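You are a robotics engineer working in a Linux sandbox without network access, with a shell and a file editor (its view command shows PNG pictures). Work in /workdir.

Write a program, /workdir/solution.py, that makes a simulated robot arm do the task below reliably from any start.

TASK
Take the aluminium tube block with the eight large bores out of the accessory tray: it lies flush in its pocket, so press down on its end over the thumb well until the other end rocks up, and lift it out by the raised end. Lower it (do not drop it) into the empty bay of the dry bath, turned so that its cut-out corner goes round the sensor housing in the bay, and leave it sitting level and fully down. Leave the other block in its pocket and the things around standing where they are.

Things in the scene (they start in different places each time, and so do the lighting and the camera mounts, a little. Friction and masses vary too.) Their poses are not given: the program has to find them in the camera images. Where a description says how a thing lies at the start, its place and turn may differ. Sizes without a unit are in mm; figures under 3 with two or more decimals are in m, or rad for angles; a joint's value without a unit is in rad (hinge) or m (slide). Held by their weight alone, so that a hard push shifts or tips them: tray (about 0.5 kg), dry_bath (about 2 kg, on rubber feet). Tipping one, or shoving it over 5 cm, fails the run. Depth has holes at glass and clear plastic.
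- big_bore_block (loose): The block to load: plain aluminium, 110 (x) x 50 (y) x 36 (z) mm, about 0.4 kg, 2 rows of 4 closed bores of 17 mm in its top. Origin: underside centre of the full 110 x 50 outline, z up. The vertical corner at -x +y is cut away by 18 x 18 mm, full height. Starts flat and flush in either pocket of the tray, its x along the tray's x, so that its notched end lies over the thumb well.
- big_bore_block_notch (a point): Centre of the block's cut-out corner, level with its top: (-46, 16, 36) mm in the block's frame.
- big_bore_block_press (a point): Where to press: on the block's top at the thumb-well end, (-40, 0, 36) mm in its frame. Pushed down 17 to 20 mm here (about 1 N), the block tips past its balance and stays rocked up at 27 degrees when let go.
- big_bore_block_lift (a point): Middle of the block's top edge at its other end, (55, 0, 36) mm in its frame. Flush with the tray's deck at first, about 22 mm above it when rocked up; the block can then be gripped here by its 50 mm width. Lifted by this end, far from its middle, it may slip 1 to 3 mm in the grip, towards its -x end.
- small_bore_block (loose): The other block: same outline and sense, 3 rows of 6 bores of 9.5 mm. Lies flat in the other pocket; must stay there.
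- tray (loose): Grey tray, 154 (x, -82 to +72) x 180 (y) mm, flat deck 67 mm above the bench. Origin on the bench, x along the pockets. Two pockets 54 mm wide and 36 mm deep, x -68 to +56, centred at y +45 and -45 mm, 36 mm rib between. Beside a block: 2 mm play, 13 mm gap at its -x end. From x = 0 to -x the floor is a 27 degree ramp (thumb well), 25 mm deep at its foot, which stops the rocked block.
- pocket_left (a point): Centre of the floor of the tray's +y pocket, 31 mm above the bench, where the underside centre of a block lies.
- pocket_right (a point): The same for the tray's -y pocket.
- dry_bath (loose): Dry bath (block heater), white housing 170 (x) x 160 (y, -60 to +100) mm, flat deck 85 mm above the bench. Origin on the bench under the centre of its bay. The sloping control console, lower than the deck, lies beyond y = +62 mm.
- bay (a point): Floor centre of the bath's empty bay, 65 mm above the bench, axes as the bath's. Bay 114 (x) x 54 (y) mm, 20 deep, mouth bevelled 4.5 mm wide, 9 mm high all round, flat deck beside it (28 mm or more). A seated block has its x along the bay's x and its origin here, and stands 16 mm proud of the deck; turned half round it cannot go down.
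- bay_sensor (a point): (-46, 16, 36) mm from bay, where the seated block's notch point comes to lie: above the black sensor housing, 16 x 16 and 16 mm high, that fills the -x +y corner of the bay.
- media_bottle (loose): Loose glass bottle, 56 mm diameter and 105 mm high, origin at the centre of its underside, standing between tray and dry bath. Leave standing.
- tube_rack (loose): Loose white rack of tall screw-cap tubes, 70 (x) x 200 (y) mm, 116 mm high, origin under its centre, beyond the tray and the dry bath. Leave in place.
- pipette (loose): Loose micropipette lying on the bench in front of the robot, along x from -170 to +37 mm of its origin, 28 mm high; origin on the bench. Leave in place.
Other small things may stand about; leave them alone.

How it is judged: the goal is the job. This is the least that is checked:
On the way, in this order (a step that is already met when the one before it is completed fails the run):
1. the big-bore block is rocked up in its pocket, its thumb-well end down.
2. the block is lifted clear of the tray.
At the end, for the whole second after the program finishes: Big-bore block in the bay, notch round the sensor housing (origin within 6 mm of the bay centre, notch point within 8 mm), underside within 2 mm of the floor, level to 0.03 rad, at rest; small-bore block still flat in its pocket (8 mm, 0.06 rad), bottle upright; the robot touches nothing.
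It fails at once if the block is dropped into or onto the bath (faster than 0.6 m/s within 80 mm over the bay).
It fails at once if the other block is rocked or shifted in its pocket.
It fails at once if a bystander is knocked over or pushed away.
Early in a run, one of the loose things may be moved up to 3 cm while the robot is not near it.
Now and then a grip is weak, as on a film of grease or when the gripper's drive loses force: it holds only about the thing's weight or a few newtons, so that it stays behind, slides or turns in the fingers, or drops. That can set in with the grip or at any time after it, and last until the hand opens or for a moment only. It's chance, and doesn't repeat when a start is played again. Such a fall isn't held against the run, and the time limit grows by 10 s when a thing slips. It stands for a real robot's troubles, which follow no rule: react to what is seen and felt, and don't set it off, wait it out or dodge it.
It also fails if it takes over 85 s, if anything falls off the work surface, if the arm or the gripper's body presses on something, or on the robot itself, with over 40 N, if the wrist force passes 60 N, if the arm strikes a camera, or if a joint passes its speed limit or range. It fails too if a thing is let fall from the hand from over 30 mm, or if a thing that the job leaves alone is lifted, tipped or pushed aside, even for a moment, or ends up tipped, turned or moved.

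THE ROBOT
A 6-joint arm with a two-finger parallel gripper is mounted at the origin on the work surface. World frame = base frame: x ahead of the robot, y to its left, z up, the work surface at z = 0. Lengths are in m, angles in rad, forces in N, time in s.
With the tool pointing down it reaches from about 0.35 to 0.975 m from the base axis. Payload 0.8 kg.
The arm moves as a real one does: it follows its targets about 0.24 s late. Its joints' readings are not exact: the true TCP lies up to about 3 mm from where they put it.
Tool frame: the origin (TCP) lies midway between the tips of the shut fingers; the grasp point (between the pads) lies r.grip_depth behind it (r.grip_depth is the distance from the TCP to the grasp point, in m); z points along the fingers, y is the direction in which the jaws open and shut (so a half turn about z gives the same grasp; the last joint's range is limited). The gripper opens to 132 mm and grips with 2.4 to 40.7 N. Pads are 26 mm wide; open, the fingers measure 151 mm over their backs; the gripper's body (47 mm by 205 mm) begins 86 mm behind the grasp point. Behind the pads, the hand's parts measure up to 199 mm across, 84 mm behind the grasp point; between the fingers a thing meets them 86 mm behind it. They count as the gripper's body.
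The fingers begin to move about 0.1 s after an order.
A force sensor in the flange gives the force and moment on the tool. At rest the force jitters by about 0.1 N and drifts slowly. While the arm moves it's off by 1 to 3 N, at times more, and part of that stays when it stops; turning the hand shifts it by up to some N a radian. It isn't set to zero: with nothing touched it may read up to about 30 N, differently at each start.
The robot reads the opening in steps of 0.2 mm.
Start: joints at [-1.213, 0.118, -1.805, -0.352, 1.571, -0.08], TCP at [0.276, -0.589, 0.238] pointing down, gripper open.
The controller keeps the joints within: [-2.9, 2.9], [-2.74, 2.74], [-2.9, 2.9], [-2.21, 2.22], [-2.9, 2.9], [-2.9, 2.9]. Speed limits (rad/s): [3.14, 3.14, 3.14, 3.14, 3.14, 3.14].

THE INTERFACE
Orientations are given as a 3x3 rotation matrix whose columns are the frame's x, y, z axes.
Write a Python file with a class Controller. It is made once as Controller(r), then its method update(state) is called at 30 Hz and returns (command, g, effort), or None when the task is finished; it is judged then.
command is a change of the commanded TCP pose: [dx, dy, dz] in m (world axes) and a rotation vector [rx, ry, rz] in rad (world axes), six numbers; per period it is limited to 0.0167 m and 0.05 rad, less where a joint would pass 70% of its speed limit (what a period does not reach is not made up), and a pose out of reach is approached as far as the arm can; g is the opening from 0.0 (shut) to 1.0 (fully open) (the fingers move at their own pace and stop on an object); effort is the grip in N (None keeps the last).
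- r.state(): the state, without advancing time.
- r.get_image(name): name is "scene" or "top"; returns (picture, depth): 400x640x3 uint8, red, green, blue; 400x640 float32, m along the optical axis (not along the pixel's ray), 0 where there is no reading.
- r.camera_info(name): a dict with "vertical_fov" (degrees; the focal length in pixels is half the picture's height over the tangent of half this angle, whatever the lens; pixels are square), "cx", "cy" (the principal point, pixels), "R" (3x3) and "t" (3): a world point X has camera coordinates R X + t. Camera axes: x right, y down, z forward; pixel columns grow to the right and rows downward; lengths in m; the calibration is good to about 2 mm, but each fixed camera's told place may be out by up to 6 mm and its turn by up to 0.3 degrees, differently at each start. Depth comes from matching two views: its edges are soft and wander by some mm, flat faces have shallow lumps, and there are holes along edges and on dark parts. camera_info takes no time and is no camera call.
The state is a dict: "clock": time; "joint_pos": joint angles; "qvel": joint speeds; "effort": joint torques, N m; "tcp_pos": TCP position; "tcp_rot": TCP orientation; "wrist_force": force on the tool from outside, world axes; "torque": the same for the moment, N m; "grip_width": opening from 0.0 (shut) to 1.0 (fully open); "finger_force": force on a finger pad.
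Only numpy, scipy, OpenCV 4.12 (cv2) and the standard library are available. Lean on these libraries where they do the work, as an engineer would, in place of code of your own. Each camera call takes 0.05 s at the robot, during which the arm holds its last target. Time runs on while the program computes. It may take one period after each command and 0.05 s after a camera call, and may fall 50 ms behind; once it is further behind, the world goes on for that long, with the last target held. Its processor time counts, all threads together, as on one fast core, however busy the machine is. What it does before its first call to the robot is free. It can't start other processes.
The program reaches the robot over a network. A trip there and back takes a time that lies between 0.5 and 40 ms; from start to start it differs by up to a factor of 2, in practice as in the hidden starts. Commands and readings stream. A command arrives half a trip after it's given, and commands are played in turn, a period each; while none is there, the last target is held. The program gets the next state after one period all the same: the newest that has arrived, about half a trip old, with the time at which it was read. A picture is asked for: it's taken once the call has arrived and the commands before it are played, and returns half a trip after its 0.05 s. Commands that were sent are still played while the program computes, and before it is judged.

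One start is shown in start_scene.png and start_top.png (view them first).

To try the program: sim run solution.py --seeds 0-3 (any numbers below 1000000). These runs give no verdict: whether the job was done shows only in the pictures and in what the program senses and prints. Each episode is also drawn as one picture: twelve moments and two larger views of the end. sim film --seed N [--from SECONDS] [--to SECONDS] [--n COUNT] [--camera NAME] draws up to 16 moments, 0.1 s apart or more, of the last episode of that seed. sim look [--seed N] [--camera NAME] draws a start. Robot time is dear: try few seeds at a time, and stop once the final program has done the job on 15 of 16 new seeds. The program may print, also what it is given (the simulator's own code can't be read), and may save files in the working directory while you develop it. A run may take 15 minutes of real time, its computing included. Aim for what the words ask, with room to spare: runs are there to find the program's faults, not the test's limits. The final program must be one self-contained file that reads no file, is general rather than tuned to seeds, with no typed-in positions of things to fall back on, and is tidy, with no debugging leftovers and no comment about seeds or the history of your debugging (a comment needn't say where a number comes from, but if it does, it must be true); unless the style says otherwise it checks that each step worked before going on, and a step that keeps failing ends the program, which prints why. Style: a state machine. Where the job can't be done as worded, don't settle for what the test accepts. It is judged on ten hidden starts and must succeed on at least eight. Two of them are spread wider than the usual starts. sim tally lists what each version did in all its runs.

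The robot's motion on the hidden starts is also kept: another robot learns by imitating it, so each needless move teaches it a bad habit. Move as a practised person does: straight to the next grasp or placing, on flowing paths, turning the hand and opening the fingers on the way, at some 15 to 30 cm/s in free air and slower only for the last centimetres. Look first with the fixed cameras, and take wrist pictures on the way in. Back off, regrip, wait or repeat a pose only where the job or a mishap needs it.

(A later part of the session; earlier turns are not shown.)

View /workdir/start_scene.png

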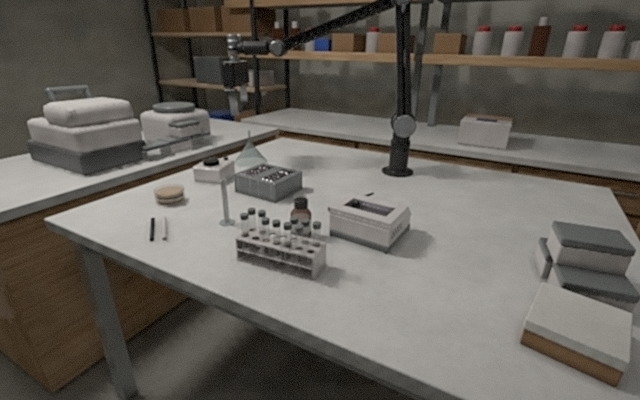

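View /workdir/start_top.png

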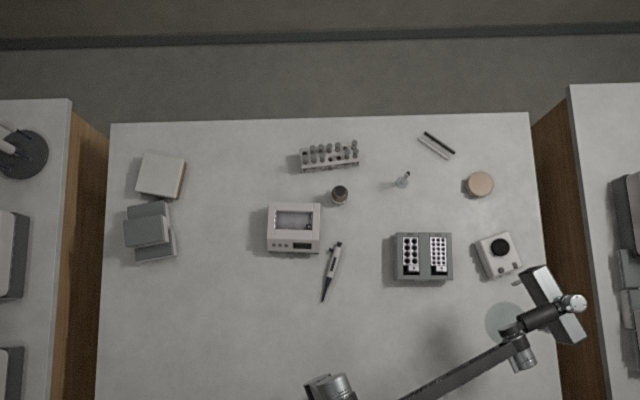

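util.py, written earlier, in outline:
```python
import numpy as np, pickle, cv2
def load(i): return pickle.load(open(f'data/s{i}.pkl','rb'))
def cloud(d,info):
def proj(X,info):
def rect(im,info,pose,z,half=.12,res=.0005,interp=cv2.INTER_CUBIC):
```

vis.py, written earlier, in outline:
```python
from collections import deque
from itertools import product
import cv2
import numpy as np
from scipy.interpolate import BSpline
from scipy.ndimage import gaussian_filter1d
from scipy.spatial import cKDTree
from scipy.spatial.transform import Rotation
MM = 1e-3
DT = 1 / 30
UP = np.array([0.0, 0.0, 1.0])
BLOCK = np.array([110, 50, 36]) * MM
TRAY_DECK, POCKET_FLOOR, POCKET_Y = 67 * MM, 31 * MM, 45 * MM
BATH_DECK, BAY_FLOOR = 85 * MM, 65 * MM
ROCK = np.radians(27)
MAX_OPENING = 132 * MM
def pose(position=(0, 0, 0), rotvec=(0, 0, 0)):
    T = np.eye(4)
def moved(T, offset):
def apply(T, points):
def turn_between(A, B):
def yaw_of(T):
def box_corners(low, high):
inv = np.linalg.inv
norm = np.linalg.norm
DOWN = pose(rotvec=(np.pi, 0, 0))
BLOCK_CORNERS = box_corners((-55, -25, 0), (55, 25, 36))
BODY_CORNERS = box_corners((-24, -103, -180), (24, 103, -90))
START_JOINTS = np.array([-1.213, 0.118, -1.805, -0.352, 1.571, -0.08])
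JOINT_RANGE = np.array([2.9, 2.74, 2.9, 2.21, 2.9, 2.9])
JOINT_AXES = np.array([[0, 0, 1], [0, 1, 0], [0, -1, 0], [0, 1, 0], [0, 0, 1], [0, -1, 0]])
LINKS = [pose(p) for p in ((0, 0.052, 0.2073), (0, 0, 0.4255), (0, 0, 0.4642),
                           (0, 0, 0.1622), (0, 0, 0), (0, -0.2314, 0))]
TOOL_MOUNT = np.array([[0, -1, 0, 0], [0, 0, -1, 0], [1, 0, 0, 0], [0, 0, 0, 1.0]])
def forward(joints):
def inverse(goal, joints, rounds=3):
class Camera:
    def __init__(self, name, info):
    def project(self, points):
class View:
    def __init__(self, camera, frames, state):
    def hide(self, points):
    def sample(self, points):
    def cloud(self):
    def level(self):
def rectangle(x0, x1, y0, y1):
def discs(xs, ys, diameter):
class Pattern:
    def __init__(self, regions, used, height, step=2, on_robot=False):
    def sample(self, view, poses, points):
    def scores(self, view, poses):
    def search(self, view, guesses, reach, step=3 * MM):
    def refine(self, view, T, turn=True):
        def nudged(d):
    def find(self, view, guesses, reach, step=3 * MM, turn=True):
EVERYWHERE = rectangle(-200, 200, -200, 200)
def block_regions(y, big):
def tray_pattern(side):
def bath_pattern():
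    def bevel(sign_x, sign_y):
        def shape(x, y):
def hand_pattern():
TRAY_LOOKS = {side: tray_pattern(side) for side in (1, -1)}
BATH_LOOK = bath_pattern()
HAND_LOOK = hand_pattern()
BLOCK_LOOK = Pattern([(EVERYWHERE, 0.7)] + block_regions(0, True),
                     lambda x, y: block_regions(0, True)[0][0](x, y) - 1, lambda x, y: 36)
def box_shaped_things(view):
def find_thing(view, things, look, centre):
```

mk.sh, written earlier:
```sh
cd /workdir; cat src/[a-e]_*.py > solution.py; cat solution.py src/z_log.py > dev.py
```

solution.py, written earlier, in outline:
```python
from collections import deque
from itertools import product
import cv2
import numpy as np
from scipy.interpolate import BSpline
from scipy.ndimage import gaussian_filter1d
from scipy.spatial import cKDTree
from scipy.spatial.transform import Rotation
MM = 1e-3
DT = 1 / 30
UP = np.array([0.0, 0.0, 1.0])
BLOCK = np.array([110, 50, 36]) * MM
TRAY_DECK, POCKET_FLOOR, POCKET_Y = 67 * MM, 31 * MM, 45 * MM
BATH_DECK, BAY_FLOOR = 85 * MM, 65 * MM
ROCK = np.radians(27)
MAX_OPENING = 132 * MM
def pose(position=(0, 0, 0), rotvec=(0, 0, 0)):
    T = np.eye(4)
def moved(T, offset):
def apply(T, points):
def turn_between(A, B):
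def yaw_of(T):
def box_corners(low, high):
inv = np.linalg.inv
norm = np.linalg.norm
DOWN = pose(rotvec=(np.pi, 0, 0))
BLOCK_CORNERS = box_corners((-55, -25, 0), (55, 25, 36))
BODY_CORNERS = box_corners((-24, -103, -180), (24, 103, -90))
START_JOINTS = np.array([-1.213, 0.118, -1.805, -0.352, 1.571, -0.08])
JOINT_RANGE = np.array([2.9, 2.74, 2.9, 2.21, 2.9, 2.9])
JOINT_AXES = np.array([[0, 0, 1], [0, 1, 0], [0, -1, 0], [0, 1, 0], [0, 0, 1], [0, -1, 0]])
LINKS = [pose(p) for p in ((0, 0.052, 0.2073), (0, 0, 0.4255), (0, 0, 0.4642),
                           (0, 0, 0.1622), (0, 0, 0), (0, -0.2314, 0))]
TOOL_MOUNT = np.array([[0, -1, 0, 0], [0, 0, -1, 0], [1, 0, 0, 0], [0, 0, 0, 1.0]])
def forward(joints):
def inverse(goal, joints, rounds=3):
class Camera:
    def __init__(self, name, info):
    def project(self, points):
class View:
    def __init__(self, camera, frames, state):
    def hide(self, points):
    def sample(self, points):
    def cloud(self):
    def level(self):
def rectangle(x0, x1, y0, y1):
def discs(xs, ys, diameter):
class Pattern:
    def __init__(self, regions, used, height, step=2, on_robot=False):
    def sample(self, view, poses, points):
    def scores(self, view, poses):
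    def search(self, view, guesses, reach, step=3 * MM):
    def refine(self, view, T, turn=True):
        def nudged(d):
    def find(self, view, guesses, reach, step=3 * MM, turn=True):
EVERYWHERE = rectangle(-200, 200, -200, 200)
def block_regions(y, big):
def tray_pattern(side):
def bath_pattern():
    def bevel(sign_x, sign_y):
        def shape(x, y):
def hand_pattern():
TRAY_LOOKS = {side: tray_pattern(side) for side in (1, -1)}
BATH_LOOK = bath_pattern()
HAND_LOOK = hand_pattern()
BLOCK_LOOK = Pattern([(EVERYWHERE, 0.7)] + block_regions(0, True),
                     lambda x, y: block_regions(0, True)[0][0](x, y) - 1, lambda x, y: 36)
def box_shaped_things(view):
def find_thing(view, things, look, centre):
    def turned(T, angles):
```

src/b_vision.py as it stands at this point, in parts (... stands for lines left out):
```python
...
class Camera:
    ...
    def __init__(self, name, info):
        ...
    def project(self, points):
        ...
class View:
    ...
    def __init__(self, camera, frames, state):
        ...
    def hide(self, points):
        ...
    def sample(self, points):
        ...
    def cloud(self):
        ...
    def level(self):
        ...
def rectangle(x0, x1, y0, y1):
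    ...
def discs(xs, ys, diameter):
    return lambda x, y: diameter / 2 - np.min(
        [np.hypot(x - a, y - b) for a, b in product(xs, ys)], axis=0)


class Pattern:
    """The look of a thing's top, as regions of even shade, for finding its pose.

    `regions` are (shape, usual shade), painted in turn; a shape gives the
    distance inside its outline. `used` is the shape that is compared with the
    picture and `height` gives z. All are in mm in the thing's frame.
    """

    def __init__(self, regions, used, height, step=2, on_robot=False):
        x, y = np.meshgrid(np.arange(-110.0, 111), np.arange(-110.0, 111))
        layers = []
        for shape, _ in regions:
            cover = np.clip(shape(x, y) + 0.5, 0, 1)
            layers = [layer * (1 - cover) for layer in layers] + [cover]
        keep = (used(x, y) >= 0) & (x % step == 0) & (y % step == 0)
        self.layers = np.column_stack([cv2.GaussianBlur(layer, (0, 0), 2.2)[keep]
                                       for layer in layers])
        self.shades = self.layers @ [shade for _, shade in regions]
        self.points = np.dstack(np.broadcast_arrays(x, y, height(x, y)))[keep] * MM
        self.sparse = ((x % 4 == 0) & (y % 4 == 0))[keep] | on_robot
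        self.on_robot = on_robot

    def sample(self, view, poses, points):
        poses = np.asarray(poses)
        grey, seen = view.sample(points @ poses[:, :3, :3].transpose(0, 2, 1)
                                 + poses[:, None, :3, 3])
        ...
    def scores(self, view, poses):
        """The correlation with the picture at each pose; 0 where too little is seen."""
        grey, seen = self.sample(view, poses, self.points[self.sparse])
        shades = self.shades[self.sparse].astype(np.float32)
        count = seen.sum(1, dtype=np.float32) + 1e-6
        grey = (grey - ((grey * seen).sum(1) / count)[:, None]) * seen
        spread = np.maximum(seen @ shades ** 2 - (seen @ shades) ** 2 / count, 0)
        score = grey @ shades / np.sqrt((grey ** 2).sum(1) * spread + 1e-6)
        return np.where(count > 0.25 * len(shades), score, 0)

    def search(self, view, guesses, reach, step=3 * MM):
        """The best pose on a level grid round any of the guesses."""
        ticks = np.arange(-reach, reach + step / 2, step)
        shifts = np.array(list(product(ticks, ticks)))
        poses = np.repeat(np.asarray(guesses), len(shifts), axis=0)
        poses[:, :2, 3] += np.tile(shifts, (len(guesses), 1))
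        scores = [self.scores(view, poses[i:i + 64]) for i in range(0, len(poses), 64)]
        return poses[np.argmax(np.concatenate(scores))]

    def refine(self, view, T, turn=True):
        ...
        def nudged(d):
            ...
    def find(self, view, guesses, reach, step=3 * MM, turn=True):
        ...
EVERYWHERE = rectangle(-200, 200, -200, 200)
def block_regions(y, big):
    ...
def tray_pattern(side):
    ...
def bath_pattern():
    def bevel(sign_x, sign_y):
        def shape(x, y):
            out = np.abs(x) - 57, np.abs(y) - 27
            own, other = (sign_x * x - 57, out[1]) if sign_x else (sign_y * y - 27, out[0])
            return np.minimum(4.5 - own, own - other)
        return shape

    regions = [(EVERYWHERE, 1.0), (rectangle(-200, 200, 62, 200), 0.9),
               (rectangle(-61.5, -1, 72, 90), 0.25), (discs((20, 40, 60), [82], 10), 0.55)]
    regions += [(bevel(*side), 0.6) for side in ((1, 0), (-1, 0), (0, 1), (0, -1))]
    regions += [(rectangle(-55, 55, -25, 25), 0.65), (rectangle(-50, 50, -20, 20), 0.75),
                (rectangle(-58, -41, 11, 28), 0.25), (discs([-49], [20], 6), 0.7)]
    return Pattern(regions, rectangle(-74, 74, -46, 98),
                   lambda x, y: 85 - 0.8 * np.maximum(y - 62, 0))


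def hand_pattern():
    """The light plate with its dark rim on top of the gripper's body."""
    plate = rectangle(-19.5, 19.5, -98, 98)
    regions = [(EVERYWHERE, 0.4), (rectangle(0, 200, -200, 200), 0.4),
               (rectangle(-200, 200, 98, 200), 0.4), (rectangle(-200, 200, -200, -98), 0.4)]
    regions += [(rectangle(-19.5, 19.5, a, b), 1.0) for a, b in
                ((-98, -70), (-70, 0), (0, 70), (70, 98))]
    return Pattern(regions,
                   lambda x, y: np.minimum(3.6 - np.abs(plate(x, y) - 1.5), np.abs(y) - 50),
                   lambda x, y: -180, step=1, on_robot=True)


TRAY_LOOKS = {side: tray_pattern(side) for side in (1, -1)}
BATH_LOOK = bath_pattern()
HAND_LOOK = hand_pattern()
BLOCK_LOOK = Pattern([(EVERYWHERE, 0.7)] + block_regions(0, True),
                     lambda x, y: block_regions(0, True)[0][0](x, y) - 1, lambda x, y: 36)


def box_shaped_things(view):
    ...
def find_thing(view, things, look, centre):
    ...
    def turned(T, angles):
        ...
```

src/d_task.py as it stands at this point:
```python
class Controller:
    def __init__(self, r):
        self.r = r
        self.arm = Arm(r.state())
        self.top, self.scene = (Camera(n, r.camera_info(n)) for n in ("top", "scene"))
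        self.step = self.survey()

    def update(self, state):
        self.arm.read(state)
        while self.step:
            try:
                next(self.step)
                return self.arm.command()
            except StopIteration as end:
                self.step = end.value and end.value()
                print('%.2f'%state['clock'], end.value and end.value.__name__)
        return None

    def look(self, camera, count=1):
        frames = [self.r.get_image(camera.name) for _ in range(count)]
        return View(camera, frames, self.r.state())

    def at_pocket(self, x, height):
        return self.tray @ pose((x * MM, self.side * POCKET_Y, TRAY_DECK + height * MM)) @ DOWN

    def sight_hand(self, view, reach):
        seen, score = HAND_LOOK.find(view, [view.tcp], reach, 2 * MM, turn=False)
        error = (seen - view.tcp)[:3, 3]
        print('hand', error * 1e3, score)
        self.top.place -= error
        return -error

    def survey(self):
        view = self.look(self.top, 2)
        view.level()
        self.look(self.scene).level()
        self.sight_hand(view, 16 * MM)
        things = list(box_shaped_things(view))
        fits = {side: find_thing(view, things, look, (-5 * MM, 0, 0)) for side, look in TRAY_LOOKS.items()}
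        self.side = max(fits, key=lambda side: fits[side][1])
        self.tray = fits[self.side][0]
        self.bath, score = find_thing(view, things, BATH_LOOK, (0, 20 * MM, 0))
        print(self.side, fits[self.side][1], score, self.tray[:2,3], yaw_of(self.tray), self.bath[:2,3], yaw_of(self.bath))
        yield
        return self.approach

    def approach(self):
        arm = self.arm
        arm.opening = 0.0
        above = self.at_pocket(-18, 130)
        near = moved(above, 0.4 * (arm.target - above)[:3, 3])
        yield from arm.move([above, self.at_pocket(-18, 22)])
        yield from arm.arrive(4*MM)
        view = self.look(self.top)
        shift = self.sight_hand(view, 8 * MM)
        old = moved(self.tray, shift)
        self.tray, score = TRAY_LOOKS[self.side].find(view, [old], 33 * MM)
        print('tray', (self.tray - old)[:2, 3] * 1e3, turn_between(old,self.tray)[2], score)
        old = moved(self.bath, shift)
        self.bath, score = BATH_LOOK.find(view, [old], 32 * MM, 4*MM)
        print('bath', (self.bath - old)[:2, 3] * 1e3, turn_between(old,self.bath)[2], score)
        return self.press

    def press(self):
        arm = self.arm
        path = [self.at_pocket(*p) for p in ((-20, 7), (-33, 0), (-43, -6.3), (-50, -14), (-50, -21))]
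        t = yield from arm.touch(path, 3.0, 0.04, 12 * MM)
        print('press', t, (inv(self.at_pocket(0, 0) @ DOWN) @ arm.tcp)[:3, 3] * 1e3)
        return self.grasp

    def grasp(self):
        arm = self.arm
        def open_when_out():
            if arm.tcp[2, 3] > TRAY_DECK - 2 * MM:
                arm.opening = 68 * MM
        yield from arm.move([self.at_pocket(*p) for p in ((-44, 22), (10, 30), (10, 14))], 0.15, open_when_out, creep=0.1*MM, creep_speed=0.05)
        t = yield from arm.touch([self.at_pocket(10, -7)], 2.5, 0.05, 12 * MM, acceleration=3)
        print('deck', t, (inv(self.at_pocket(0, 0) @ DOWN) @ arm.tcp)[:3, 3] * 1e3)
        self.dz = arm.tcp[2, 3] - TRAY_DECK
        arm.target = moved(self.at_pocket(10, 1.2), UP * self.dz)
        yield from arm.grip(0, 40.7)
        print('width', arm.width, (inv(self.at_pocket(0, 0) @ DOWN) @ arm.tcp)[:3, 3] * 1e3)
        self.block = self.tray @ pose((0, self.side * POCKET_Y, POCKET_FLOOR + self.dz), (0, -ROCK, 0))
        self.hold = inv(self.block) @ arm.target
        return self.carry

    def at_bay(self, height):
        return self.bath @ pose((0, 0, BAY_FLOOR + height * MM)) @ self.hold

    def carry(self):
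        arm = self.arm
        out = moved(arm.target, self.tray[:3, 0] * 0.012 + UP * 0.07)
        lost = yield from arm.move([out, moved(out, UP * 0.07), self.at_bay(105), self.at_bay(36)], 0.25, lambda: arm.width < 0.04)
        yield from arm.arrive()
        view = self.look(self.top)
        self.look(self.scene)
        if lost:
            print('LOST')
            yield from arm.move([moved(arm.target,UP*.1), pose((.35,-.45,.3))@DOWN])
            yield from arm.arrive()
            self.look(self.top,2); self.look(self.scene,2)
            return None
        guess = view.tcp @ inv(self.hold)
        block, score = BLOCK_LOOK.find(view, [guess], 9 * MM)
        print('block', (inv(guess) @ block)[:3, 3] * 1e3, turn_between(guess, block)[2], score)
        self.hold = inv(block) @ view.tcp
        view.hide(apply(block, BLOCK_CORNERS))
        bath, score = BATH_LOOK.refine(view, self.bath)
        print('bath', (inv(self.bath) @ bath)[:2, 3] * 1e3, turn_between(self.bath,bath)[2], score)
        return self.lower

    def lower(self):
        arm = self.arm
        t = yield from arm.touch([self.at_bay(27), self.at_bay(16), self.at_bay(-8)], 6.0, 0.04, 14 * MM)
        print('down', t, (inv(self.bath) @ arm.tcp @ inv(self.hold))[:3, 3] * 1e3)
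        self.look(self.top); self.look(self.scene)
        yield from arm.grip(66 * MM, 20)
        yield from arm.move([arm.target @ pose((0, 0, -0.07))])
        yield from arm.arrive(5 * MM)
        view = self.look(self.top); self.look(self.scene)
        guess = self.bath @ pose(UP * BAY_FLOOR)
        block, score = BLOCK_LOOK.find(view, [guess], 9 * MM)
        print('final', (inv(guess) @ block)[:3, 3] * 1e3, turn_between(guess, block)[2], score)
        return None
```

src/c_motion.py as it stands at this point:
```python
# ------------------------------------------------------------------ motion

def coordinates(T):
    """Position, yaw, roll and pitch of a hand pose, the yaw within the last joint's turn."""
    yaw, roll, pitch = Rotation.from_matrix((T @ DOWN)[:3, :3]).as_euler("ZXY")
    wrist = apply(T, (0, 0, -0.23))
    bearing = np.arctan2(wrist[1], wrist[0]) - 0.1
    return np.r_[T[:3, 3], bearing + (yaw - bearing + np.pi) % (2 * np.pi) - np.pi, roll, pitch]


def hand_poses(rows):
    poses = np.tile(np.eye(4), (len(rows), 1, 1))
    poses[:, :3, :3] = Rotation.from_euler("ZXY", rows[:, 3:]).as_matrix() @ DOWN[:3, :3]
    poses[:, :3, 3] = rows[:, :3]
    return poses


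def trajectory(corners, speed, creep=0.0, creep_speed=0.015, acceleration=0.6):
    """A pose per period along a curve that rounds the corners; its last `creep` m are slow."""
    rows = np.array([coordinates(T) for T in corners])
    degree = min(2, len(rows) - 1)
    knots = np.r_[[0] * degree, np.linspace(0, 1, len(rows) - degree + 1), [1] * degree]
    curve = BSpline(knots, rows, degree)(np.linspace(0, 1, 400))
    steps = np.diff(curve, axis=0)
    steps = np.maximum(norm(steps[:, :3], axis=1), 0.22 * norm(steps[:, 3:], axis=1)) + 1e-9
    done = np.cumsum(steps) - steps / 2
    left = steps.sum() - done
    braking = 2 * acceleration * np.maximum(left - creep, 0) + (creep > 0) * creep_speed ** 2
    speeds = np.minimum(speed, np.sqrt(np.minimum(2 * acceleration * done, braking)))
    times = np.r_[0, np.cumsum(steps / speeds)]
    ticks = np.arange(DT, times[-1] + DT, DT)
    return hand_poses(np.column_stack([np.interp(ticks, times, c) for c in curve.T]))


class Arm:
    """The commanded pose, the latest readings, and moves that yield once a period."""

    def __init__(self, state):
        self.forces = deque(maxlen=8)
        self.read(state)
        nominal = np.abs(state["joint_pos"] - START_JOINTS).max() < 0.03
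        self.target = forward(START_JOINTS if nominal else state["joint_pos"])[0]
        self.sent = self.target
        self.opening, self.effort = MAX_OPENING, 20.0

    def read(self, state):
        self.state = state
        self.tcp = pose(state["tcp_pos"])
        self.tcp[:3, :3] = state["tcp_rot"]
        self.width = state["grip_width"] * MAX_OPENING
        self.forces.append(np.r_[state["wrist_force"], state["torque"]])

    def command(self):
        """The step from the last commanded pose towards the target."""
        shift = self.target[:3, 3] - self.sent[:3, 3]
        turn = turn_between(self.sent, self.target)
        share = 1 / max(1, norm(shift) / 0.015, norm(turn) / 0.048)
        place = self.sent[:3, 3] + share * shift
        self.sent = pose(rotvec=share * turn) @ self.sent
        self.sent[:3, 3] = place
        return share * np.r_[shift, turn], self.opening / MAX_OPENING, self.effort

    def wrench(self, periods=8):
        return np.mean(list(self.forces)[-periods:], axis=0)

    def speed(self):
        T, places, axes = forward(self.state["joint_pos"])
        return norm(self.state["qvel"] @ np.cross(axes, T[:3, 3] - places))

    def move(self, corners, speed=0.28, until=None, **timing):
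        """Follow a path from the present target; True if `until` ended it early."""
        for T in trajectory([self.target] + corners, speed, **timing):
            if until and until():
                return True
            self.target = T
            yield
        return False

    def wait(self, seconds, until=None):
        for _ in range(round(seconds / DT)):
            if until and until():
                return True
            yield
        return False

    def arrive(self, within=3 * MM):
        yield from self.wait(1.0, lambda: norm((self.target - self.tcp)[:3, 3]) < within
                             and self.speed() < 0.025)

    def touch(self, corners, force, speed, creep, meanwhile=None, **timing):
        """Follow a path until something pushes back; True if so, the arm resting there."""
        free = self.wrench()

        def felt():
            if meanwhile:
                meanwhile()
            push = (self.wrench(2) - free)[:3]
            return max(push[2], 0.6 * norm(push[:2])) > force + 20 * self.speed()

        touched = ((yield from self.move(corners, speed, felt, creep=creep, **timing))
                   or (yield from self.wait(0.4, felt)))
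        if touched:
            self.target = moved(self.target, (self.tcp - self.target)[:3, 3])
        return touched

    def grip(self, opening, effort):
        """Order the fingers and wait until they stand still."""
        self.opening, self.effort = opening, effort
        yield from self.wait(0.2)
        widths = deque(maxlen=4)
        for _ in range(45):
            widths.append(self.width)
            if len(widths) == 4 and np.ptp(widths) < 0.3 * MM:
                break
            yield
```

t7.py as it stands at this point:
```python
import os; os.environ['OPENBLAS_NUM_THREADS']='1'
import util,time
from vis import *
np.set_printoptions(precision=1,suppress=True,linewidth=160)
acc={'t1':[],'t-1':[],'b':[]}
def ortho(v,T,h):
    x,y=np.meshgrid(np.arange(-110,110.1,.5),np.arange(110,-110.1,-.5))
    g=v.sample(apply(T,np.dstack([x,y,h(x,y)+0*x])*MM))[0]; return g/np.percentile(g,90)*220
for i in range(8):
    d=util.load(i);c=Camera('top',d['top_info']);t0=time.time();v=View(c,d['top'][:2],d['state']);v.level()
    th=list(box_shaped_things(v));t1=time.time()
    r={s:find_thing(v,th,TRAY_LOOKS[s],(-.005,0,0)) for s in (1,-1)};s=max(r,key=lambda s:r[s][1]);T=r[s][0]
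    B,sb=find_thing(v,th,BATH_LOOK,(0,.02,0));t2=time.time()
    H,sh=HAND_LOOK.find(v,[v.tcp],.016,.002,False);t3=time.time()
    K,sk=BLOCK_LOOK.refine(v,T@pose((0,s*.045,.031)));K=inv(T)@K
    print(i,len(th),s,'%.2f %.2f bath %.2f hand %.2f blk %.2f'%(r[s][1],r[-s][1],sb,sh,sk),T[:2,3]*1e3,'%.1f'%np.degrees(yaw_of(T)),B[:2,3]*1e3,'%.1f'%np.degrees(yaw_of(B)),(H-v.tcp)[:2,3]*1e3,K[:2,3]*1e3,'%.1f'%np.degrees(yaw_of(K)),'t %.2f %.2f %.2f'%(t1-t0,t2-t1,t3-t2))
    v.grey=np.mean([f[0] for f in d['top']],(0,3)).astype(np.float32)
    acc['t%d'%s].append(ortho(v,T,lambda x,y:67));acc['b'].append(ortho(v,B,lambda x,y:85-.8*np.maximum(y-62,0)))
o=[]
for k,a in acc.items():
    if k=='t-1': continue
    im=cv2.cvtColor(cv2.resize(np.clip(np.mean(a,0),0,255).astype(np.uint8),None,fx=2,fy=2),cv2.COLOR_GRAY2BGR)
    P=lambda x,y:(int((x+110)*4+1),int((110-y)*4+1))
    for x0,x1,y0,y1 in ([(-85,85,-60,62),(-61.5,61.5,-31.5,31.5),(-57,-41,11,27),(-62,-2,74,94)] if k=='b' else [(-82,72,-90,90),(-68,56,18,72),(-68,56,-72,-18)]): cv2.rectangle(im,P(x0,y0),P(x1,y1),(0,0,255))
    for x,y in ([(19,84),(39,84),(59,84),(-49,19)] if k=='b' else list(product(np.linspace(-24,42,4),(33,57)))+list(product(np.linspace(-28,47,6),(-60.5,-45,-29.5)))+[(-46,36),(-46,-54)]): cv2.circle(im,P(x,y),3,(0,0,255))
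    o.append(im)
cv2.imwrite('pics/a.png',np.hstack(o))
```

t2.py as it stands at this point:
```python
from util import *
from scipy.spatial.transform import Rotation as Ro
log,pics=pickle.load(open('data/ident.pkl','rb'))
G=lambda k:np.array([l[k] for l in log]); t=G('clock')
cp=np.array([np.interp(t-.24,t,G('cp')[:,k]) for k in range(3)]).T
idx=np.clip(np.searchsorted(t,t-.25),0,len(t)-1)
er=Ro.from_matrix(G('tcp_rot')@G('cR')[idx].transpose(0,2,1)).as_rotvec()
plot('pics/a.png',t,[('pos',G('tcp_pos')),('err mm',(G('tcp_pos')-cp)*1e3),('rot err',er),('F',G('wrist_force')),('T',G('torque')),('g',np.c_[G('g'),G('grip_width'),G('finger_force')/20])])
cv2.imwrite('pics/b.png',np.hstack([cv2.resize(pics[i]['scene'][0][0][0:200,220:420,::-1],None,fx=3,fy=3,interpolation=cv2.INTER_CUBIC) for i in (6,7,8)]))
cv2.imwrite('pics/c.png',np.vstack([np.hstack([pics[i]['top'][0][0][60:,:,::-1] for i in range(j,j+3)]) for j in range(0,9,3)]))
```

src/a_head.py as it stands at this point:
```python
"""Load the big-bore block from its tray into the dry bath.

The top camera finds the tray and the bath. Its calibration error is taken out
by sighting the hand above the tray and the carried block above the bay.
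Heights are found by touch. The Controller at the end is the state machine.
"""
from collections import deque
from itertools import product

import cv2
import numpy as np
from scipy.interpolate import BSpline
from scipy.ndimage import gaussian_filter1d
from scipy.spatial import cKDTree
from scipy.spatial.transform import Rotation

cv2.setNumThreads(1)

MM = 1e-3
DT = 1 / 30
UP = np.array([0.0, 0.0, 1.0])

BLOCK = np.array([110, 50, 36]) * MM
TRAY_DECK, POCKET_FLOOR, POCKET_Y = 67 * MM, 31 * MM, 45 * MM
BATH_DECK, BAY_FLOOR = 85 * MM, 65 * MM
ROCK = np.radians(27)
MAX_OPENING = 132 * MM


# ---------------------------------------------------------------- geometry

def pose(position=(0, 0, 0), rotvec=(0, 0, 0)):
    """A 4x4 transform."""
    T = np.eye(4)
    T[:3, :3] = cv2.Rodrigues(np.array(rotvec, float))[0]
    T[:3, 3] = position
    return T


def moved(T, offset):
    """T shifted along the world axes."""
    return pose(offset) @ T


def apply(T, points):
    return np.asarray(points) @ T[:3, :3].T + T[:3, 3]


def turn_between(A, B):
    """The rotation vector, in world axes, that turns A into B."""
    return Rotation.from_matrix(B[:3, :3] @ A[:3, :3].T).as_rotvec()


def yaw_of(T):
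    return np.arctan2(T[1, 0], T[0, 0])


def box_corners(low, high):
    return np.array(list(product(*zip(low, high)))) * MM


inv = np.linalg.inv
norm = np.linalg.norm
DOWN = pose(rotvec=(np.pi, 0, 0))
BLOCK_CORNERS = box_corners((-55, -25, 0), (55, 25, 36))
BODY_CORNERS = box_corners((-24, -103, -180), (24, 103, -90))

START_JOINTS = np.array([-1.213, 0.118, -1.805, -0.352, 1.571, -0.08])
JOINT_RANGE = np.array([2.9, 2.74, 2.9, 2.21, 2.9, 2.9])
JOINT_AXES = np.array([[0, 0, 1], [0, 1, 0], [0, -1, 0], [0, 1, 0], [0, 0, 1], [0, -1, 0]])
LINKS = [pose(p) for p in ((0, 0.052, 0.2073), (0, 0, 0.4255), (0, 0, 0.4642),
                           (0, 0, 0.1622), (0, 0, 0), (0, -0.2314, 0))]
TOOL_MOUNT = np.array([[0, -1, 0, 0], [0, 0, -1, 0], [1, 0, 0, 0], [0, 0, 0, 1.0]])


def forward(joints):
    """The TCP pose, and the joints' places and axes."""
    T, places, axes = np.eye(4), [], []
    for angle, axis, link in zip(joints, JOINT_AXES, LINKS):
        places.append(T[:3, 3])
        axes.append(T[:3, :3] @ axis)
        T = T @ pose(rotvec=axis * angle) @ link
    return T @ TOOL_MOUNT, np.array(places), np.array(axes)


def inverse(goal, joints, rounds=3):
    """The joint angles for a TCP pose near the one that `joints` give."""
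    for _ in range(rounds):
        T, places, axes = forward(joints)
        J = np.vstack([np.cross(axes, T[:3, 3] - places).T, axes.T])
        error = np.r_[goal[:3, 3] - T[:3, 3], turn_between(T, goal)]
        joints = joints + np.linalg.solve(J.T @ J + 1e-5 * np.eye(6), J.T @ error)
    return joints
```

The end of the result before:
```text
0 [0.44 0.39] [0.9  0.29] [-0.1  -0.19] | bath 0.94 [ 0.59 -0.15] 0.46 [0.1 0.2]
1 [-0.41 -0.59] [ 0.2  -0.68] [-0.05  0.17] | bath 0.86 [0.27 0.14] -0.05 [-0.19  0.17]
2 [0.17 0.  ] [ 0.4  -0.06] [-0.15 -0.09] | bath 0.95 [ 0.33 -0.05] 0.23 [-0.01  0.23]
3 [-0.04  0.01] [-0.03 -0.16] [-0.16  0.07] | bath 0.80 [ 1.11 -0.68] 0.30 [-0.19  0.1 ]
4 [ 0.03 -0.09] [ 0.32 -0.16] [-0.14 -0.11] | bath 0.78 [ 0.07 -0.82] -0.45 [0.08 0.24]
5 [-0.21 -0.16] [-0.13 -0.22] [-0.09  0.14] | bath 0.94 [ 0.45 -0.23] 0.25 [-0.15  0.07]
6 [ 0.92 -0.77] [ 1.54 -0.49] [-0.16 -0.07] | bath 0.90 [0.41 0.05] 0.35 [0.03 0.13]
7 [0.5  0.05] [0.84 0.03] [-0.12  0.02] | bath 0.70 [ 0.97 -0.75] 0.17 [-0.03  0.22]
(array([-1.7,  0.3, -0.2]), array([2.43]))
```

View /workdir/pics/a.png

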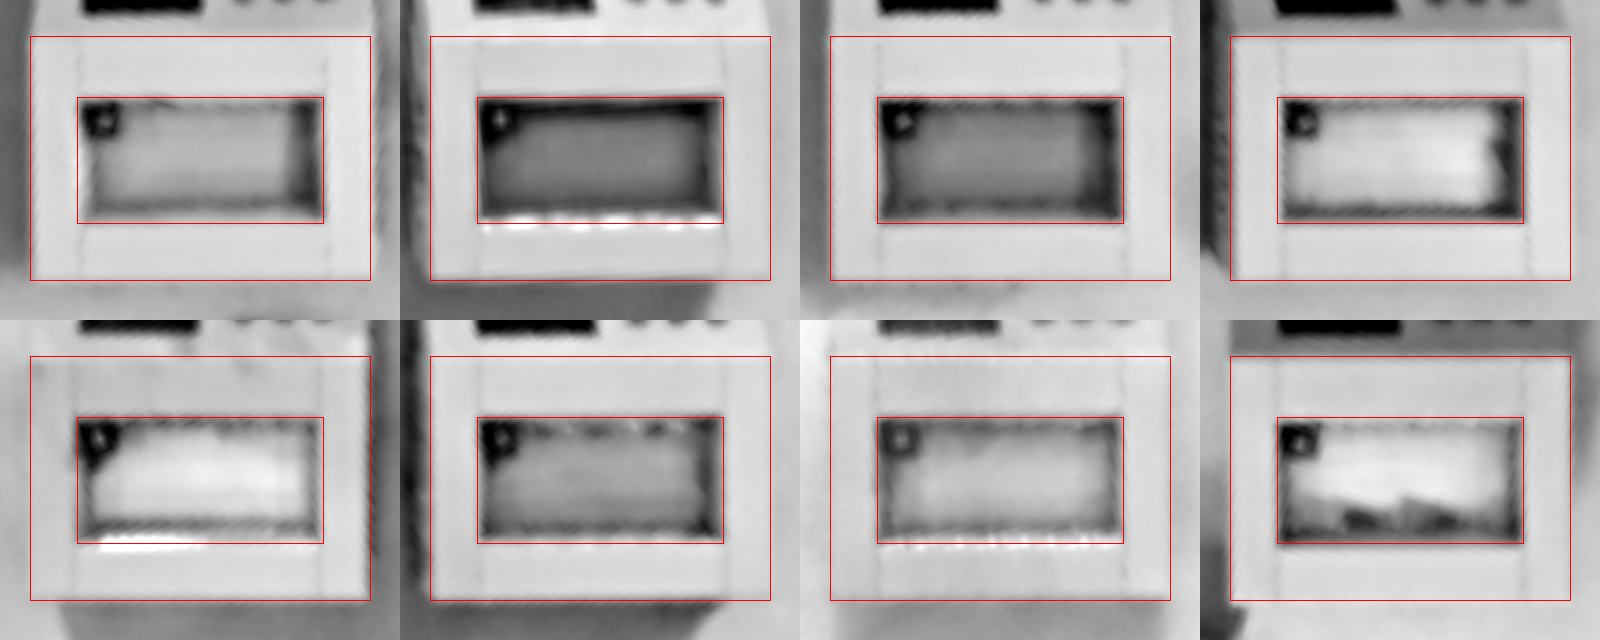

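```bash
cd /workdir; cat > ed.py <<'E'
def rep(fn,a,b):
    fn='/workdir/src/'+fn; s=open(fn).read(); assert s.count(a)==1,(s.count(a),a); open(fn,'w').write(s.replace(a,b))
def cut(fn,a,b,new):
    fn='/workdir/src/'+fn; s=open(fn).read(); i=s.index(a); j=s.index(b,i) if b else len(s); open(fn,'w').write(s[:i]+new+s[j:])
E
python3 - <<'E'
from ed import *
f='b_vision.py'
rep(f,"""    picture and `height` gives z. All are in mm in the thing's frame.
""","""    picture, `zones` are shapes that may each be lit differently from the rest,
    and `height` gives z. All are in mm in the thing's frame.
""")
rep(f,"used, height, step=2,","used, height, zones=(), step=2,")
rep(f,"""        self.on_robot = on_robot
""","""        self.on_robot = on_robot
        zone = np.zeros(x.shape, int)
        for number, shape in enumerate(zones, 1):
            zone[shape(x, y) >= 0] = number
        self.zones = np.eye(len(zones) + 1, dtype=np.float32)[zone[keep][self.sparse]]
""")
cut(f,"        count = seen.sum(1, dtype","    def search",'''        count = seen @ self.zones + 1e-6
        grey, shades = ((a - ((a * seen) @ self.zones / count) @ self.zones.T) * seen
                        for a in (grey, shades))
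        score = (grey * shades).sum(1) / (norm(grey, axis=1) * norm(shades, axis=1) + 1e-6)
        return np.where(count.sum(1) > 0.25 * len(self.zones), score, 0)

''')
rep(f,"""lambda x, y: 85 - 0.8 * np.maximum(y - 62, 0))""","""lambda x, y: 85 - 0.8 * np.maximum(y - 62, 0),
                   zones=(rectangle(-200, 200, 63, 200), rectangle(-38, 54, -24, 24)))""")
cut(f,"def hand_pattern","TRAY_LOOKS =",'''def hand_pattern():
    """The metal plate with its dark rim on top of the gripper's body."""
    plate = rectangle(-19.5, 19.5, -98, 98)
    pieces = [rectangle(*x, *y) for x in ((-40, 0), (0, 40))
              for y in ((-120, -92), (-92, -70), (-70, 0), (0, 70), (70, 92), (92, 120))]
    regions = [(piece, 0.75) for piece in pieces] + [(rectangle(-23, 23, -101.5, 101.5), 0.0)]
    regions += [(rectangle(-19.5, 19.5, a, b), 1.0) for a, b in
                ((-98, -70), (-70, 0), (0, 70), (70, 98))]
    return Pattern(regions,
                   lambda x, y: np.minimum(6 - np.abs(plate(x, y)), np.abs(y) - 50),
                   lambda x, y: -180, zones=pieces, on_robot=True)


''')
f='d_task.py'
cut(f,"        return self.grasp","    def at_bay",'''        x, _, z = (inv(self.at_pocket(0, 0) @ DOWN) @ arm.tcp)[:3, 3]
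        self.dz = z - (x + 21.5 * MM) * np.tan(ROCK)
        print('dz', self.dz * 1e3)
        return self.grasp

    def grasp(self):
        arm = self.arm
        def open_when_out():
            if arm.tcp[2, 3] > TRAY_DECK - 6 * MM:
                arm.opening = 68 * MM
        t = yield from arm.touch([self.at_pocket(*p) for p in ((-44, 20), (8, 26), (13, 3.0 + self.dz / MM))], 3.0, 0.15, 4 * MM, open_when_out, free=self.free)
        print('deck', t, (inv(self.at_pocket(0, 0) @ DOWN) @ arm.tcp)[:3, 3] * 1e3)
        yield from arm.grip(0, 40.7)
        print('width', arm.width, (inv(self.at_pocket(0, 0) @ DOWN) @ arm.tcp)[:3, 3] * 1e3, arm.wrench(2) - self.free)
        self.block = self.tray @ pose((0, self.side * POCKET_Y, POCKET_FLOOR + self.dz), (0, -ROCK, 0))
        self.hold = inv(self.block) @ moved(arm.target, (arm.tcp - arm.target)[:3, 3])
        self.hold[1, 3] = 0
        return self.carry

''')
rep(f,"        path = [self.at_pocket","        self.free = arm.wrench()\n        path = [self.at_pocket")
rep(f,"[guess], 9 * MM)\n        print('block'","[guess], 9 * MM, turn=False)\n        print('block'")
cut(f,"        t = yield from arm.touch([self.at_bay(27)","        yield from arm.grip(66",'''        t = yield from arm.lower(self.at_bay(0))
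        print('down', t, (inv(self.bath) @ arm.tcp @ inv(self.hold))[:3, 3] * 1e3)
''')
f='c_motion.py'
rep(f,"meanwhile=None, **timing","meanwhile=None, free=None, **timing")
rep(f,"        free = self.wrench()\n","        free = self.wrench() if free is None else free\n")
rep(f,"self.wait(0.4, felt)","self.wait(0.25, felt)")
rep(f,"    def grip(",'''    def lower(self, goal):
        """Lower the load onto `goal`, giving way sideways; the height at which it rests."""
        free = self.wrench()
        start = self.target
        height = (start - goal)[2, 3]
        lag, turn = (start - goal)[:3, 3] * (1, 1, 0), turn_between(goal, start)
        give = np.zeros(3)
        resting = deque(maxlen=24)
        for period in range(240):
            push = (self.wrench(2) - free)[:3]
            above = (self.tcp - goal)[2, 3]
            sideways = norm(push[:2])
            if push[2] > 2.5:
                resting.append(above)
                if above < 3.5 * MM or (len(resting) == 24 and np.ptp(resting) < 0.7 * MM):
                    break
            if sideways > (0.8 if push[2] > 1.2 else 2.2):
                give[:2] += push[:2] / sideways * min(2 * sideways, 7) * MM * DT
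            speed = np.interp(height, (4 * MM, 14 * MM, 26 * MM), (0.012, 0.022, 0.035))
            height -= speed * np.clip(1.25 - push[2] / 4, -0.5, 1) * DT
            height = max(height, -10 * MM)
            fading = max(0.0, 1 - (period + 1) / 8)
            self.target = pose(rotvec=fading * turn) @ goal
            self.target[:3, 3] = goal[:3, 3] + fading * lag + give + UP * height
            yield
        self.target = moved(self.target, (self.tcp - self.target)[:3, 3] - UP * 0.5 * MM)
        return above

    def grip(''')
E
sh mk.sh; cat > t9.py <<'E'
import os; os.environ['OPENBLAS_NUM_THREADS']='1'
import util,time,pickle,glob
from solution import *
np.set_printoptions(precision=2,suppress=True,linewidth=160)
o=[]
def go(name,info,frames,st,z=None):
    c=Camera('top',info);v=View(c,frames,st);v.level()
    H,sh=HAND_LOOK.find(v,[v.tcp],.016,.002,False);print(name,(H-v.tcp)[:2,3]*1e3,'%.2f'%sh)
    x,y=np.meshgrid(np.arange(-40,40,.5),np.arange(-115,115,.5));g=v.sample(apply(H,np.dstack([x,y,-180+0*x])*MM))[0]
    im=cv2.cvtColor(np.clip(g*1.5,0,255).astype(np.uint8),cv2.COLOR_GRAY2BGR);im[30:431:8,[37,123]]=(0,0,255);im[[30,430],37:124:8]=(0,0,255);o.append(im)
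for i in range(8):
    d=util.load(i);go(i,d['top_info'],d['top'][:2],d['state'])
for k in ('8919','23842'):
    d=pickle.load(open(f'data/r{k}.pkl','rb'));p=d['pics'][3];go(k,d['info']['top'],[p['frame']],p['state'])
for p in pickle.load(open('data/ident.pkl','rb'))[1][1:4]: go('id',p['top_info'],p['top'][:1],p['state'])
cv2.imwrite('pics/a.png',np.hstack(o))
E
python3 t9.py; sed -i 's/from vis/from solution/' t7.py; sed 's/^o=\[\]$/exit()/' t7.py | python3 - | cut -c1-90
```

View /workdir/pics/a.png

```text
0 [4.55 1.58] 0.87
1 [-4.15  7.94] 0.86
2 [ 4.84 -2.  ] 0.87
3 [ 2.77 -1.87] 0.85
4 [-2.29  5.89] 0.83
5 [-1.92  0.66] 0.88
6 [ 0.4  -3.65] 0.82
7 [ 5.46 -3.61] 0.84
8919 [4.84 4.05] 0.53
23842 [-6.68 10.41] 0.91
id [6.11 2.79] 0.55
id [6.26 3.74] 0.85
id [6.39 3.39] 0.86
0 3 1 0.93 0.54 bath 0.93 hand 0.87 blk 0.93 [561.2 157.9] -25.2 [662.8 -81.6] 104.8 [4.5 
1 3 -1 0.94 0.52 bath 0.92 hand 0.86 blk 0.94 [ 406.8 -210. ] 11.9 [600.6 292.6] 83.4 [-4.
2 3 -1 0.92 0.49 bath 0.96 hand 0.87 blk 0.93 [532.  228.6] 2.2 [ 637.8 -167.7] 58.8 [ 4.8
3 3 1 0.90 0.47 bath 0.89 hand 0.85 blk 0.92 [ 565.1 -175.9] -2.3 [585.  229.6] 66.1 [ 2.8
4 3 -1 0.90 0.52 bath 0.86 hand 0.83 blk 0.92 [567.2 156.4] -13.9 [ 610.2 -298. ] 67.5 [-2
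5 3 1 0.94 0.52 bath 0.95 hand 0.88 blk 0.93 [ 431.  -269.4] -2.7 [520.3 159.6] 57.9 [-1.9
6 3 -1 0.90 0.51 bath 0.92 hand 0.82 blk 0.92 [529.7 217.4] 18.4 [ 525.2 -115.7] 77.7 [ 0.
7 3 1 0.95 0.56 bath 0.83 hand 0.84 blk 0.95 [472.6 -99.1] -2.4 [598.8 179.3] 112.0 [ 5.5
```

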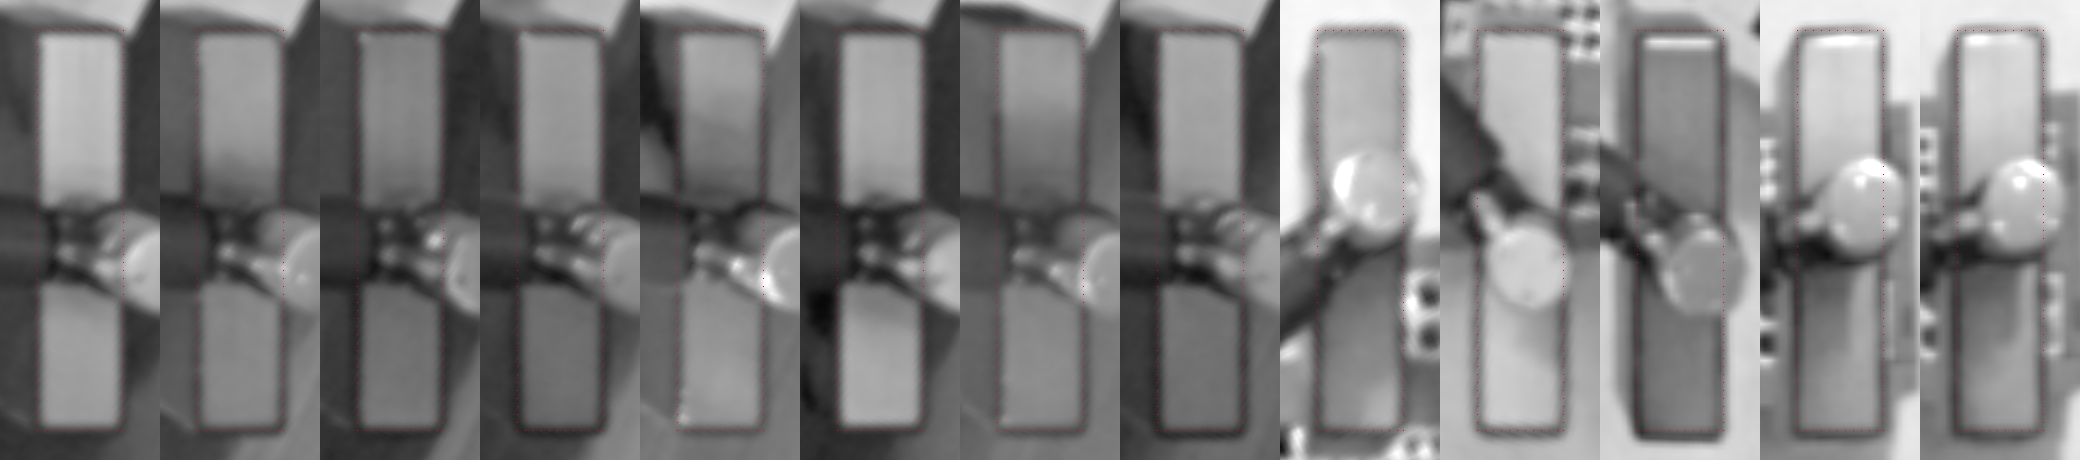

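```bash
cd /workdir; sed -i 's/lambda x, y: -180/lambda x, y: -185/' src/b_vision.py; sed -i 's/(-24, -103, -180)/(-24, -103, -185)/' src/a_head.py; sh mk.sh; sim run dev.py --seeds 1-7 | grep -v -e drawn -e printed -e approach -e ' press$' -e ' grasp$' -e ' carry$'| cut -c1-130
```

```text
seed 1: ran (8.71 s, 0.3 s of it while the program computed)
  peaks (forces smoothed over 0.04 s; joint_speed as a share of its limit): {'wrist_N': 8.27, 'joint_speed': 0.22}
    hand [-4.012  9.055  0.   ] 0.8538666367530823
    -1 0.9415546655654907 0.9216397404670715 [ 0.411 -0.219] 0.20749543661318398 [0.605 0.284] 1.455564974840481
    hand [-3.009  2.206  0.   ] 0.9124365448951721
    tray [-0.327  0.197] -0.004676611471464254 0.8779284358024597
    bath [-0.003  0.004] 0.00030348883403741403 0.9219056367874146
    press True [-48.468  -0.361 -13.58 ]
    dz 0.16111064675894926
    deck True [-48.468  -0.361 -13.58 ]
    width 0.00038101858848420733 [-48.484  -1.466 -13.754] [-2.565  2.155  6.478  0.444  0.478  0.026]
    LOST
    7.07 None
    log 23842
seed 2: ran (11.38 s, 0.31 s of it while the program computed)
  peaks (forces smoothed over 0.04 s; joint_speed as a share of its limit): {'wrist_N': 9.08, 'joint_speed': 0.22}
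    hand [ 5.052 -0.737  0.   ] 0.8678390383720398
    -1 0.9189408421516418 0.9633609652519226 [0.527 0.229] 0.03792029604750454 [ 0.633 -0.167] 1.026141498075939
    hand [-0.391  5.854  0.   ] 0.7357285022735596
    tray [2.082 7.952] 0.06131328666673036 0.0
    bath [14.706 10.235] 0.0022547780988478533 0.9586507081985474
    press True [-31.04   -0.574   0.731]
    dz 5.591299360316155
    deck True [-31.04   -0.574   0.731]
    width 0.00038101858848420733 [-35.112   0.362  -1.668] [-1.997 -0.38   5.637 -0.121  0.42  -0.02 ]
    LOST
    9.77 None
    log 22036
seed 3: ran (9.21 s, 0.32 s of it while the program computed)
  peaks (forces smoothed over 0.04 s; joint_speed as a share of its limit): {'wrist_N': 7.71, 'joint_speed': 0.2}
    hand [ 2.9   -0.553  0.   ] 0.8504496216773987
    1 0.8970956802368164 0.8921685218811035 [ 0.562 -0.175] -0.04007271537893637 [0.582 0.23 ] 1.1538328305609282
    hand [-3.791 -0.25   0.   ] 0.8616030216217041
    tray [ 0.78  -0.721] -0.025963006936886926 0.0
    bath [20.788 -7.918] -9.905482703815961e-05 0.9091683626174927
    press True [-31.364  -0.208   0.545]
    dz 5.570767418522351
    deck True [-31.364  -0.208   0.545]
    width 0.00038101858848420733 [-35.162  -0.669  -2.504] [-0.022  0.281  1.317  0.018  0.105  0.004]
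    LOST
    7.55 None
    log 2662
seed 4: ran (10.76 s, 0.32 s of it while the program computed)
  peaks (forces smoothed over 0.04 s; joint_speed as a share of its limit): {'wrist_N': 4.54, 'joint_speed': 0.22}
    hand [-2.107  6.976  0.   ] 0.8217273354530334
    -1 0.9045321941375732 0.8575637936592102 [0.569 0.149] -0.24200374075826203 [ 0.612 -0.305] 1.1788130754988493
    hand [-1.852 -3.213  0.   ] 0.8121349811553955
    tray [-0.259 -0.251] -0.0018961450089826776 0.0
    bath [17.683 -8.967] -0.004714401625733078 0.8685094714164734
    press True [-32.53    0.273  -0.309]
    dz 5.310713405169433
    deck True [-32.53    0.273  -0.309]
    width 0.00038101858848420733 [-37.089  -0.334  -4.208] [ 0.699 -0.282  0.792 -0.027 -0.067 -0.005]
    LOST
    9.16 None
    log 35046
seed 5: ran (8.91 s, 0.28 s of it while the program computed)
  peaks (forces smoothed over 0.04 s; joint_speed as a share of its limit): {'wrist_N': 9.46, 'joint_speed': 0.2}
    hand [-1.689  1.851  0.   ] 0.8823242783546448
    1 0.9432966113090515 0.9529405832290649 [ 0.433 -0.271] -0.04789298195867819 [0.522 0.158] 1.0100906898268076
    hand [-0.905  2.281  0.   ] 0.8576570749282837
    tray [0.305 0.412] -0.002124189899854292 0.9144062399864197
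    bath [-0.011 -0.031] 0.00018254315358904655 0.9527547359466553
    press True [-48.02   -0.695 -12.434]
    dz 1.0782808990919042
    deck True [-48.02   -0.695 -12.434]
    width 0.00038101858848420733 [-47.025  -1.032 -12.546] [-2.118  1.497  6.895  0.255  0.306  0.004]
    LOST
    7.31 None
    log 1743
seed 6: ran (10.83 s, 0.25 s of it while the program computed)
  peaks (forces smoothed over 0.04 s; joint_speed as a share of its limit): {'wrist_N': 6.12, 'joint_speed': 0.21}
    hand [ 0.626 -2.542  0.   ] 0.8203415870666504
    -1 0.9004116654396057 0.9192185401916504 [0.529 0.22 ] 0.32028455004398854 [ 0.525 -0.113] 1.3569053767479924
    hand [-3.725  3.366  0.   ] 0.7826333045959473
    tray [-2.684 10.405] -0.011867444338104521 0.0
    bath [23.598 -2.492] -0.0003202633883072887 0.8641491532325745
    press True [-31.182   0.314   0.212]
    dz 5.145418148742608
    deck True [-31.182   0.314   0.212]
    width 0.00038101858848420733 [-34.101   0.402  -1.723] [-0.241 -0.433  3.614 -0.044  0.106 -0.009]
    LOST
    9.25 None
    log 21613
seed 7: ran (9.49 s, 0.23 s of it while the program computed)
  peaks (forces smoothed over 0.04 s; joint_speed as a share of its limit): {'wrist_N': 5.35, 'joint_speed': 0.21}
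    hand [ 5.524 -2.425  0.   ] 0.8472943902015686
    1 0.9541805982589722 0.8270477652549744 [ 0.467 -0.097] -0.042629806971452855 [0.593 0.182] 1.9553540702179193
    hand [-3.394  2.568  0.   ] 0.8411183953285217
    tray [-0.825  0.195] 0.005431411647457999 0.9590364694595337
    bath [-13.916  -7.572] -0.0011815957384217408 0.8282056450843811
    press True [-31.176   0.125   0.408]
    dz 5.33796396554156
    deck True [-31.176   0.125   0.408]
    width 0.00038101858848420733 [-33.951   0.202  -1.263] [-0.953  0.467  2.502  0.024  0.139  0.002]
    LOST
    7.84 None
    log 44140
7 run
```

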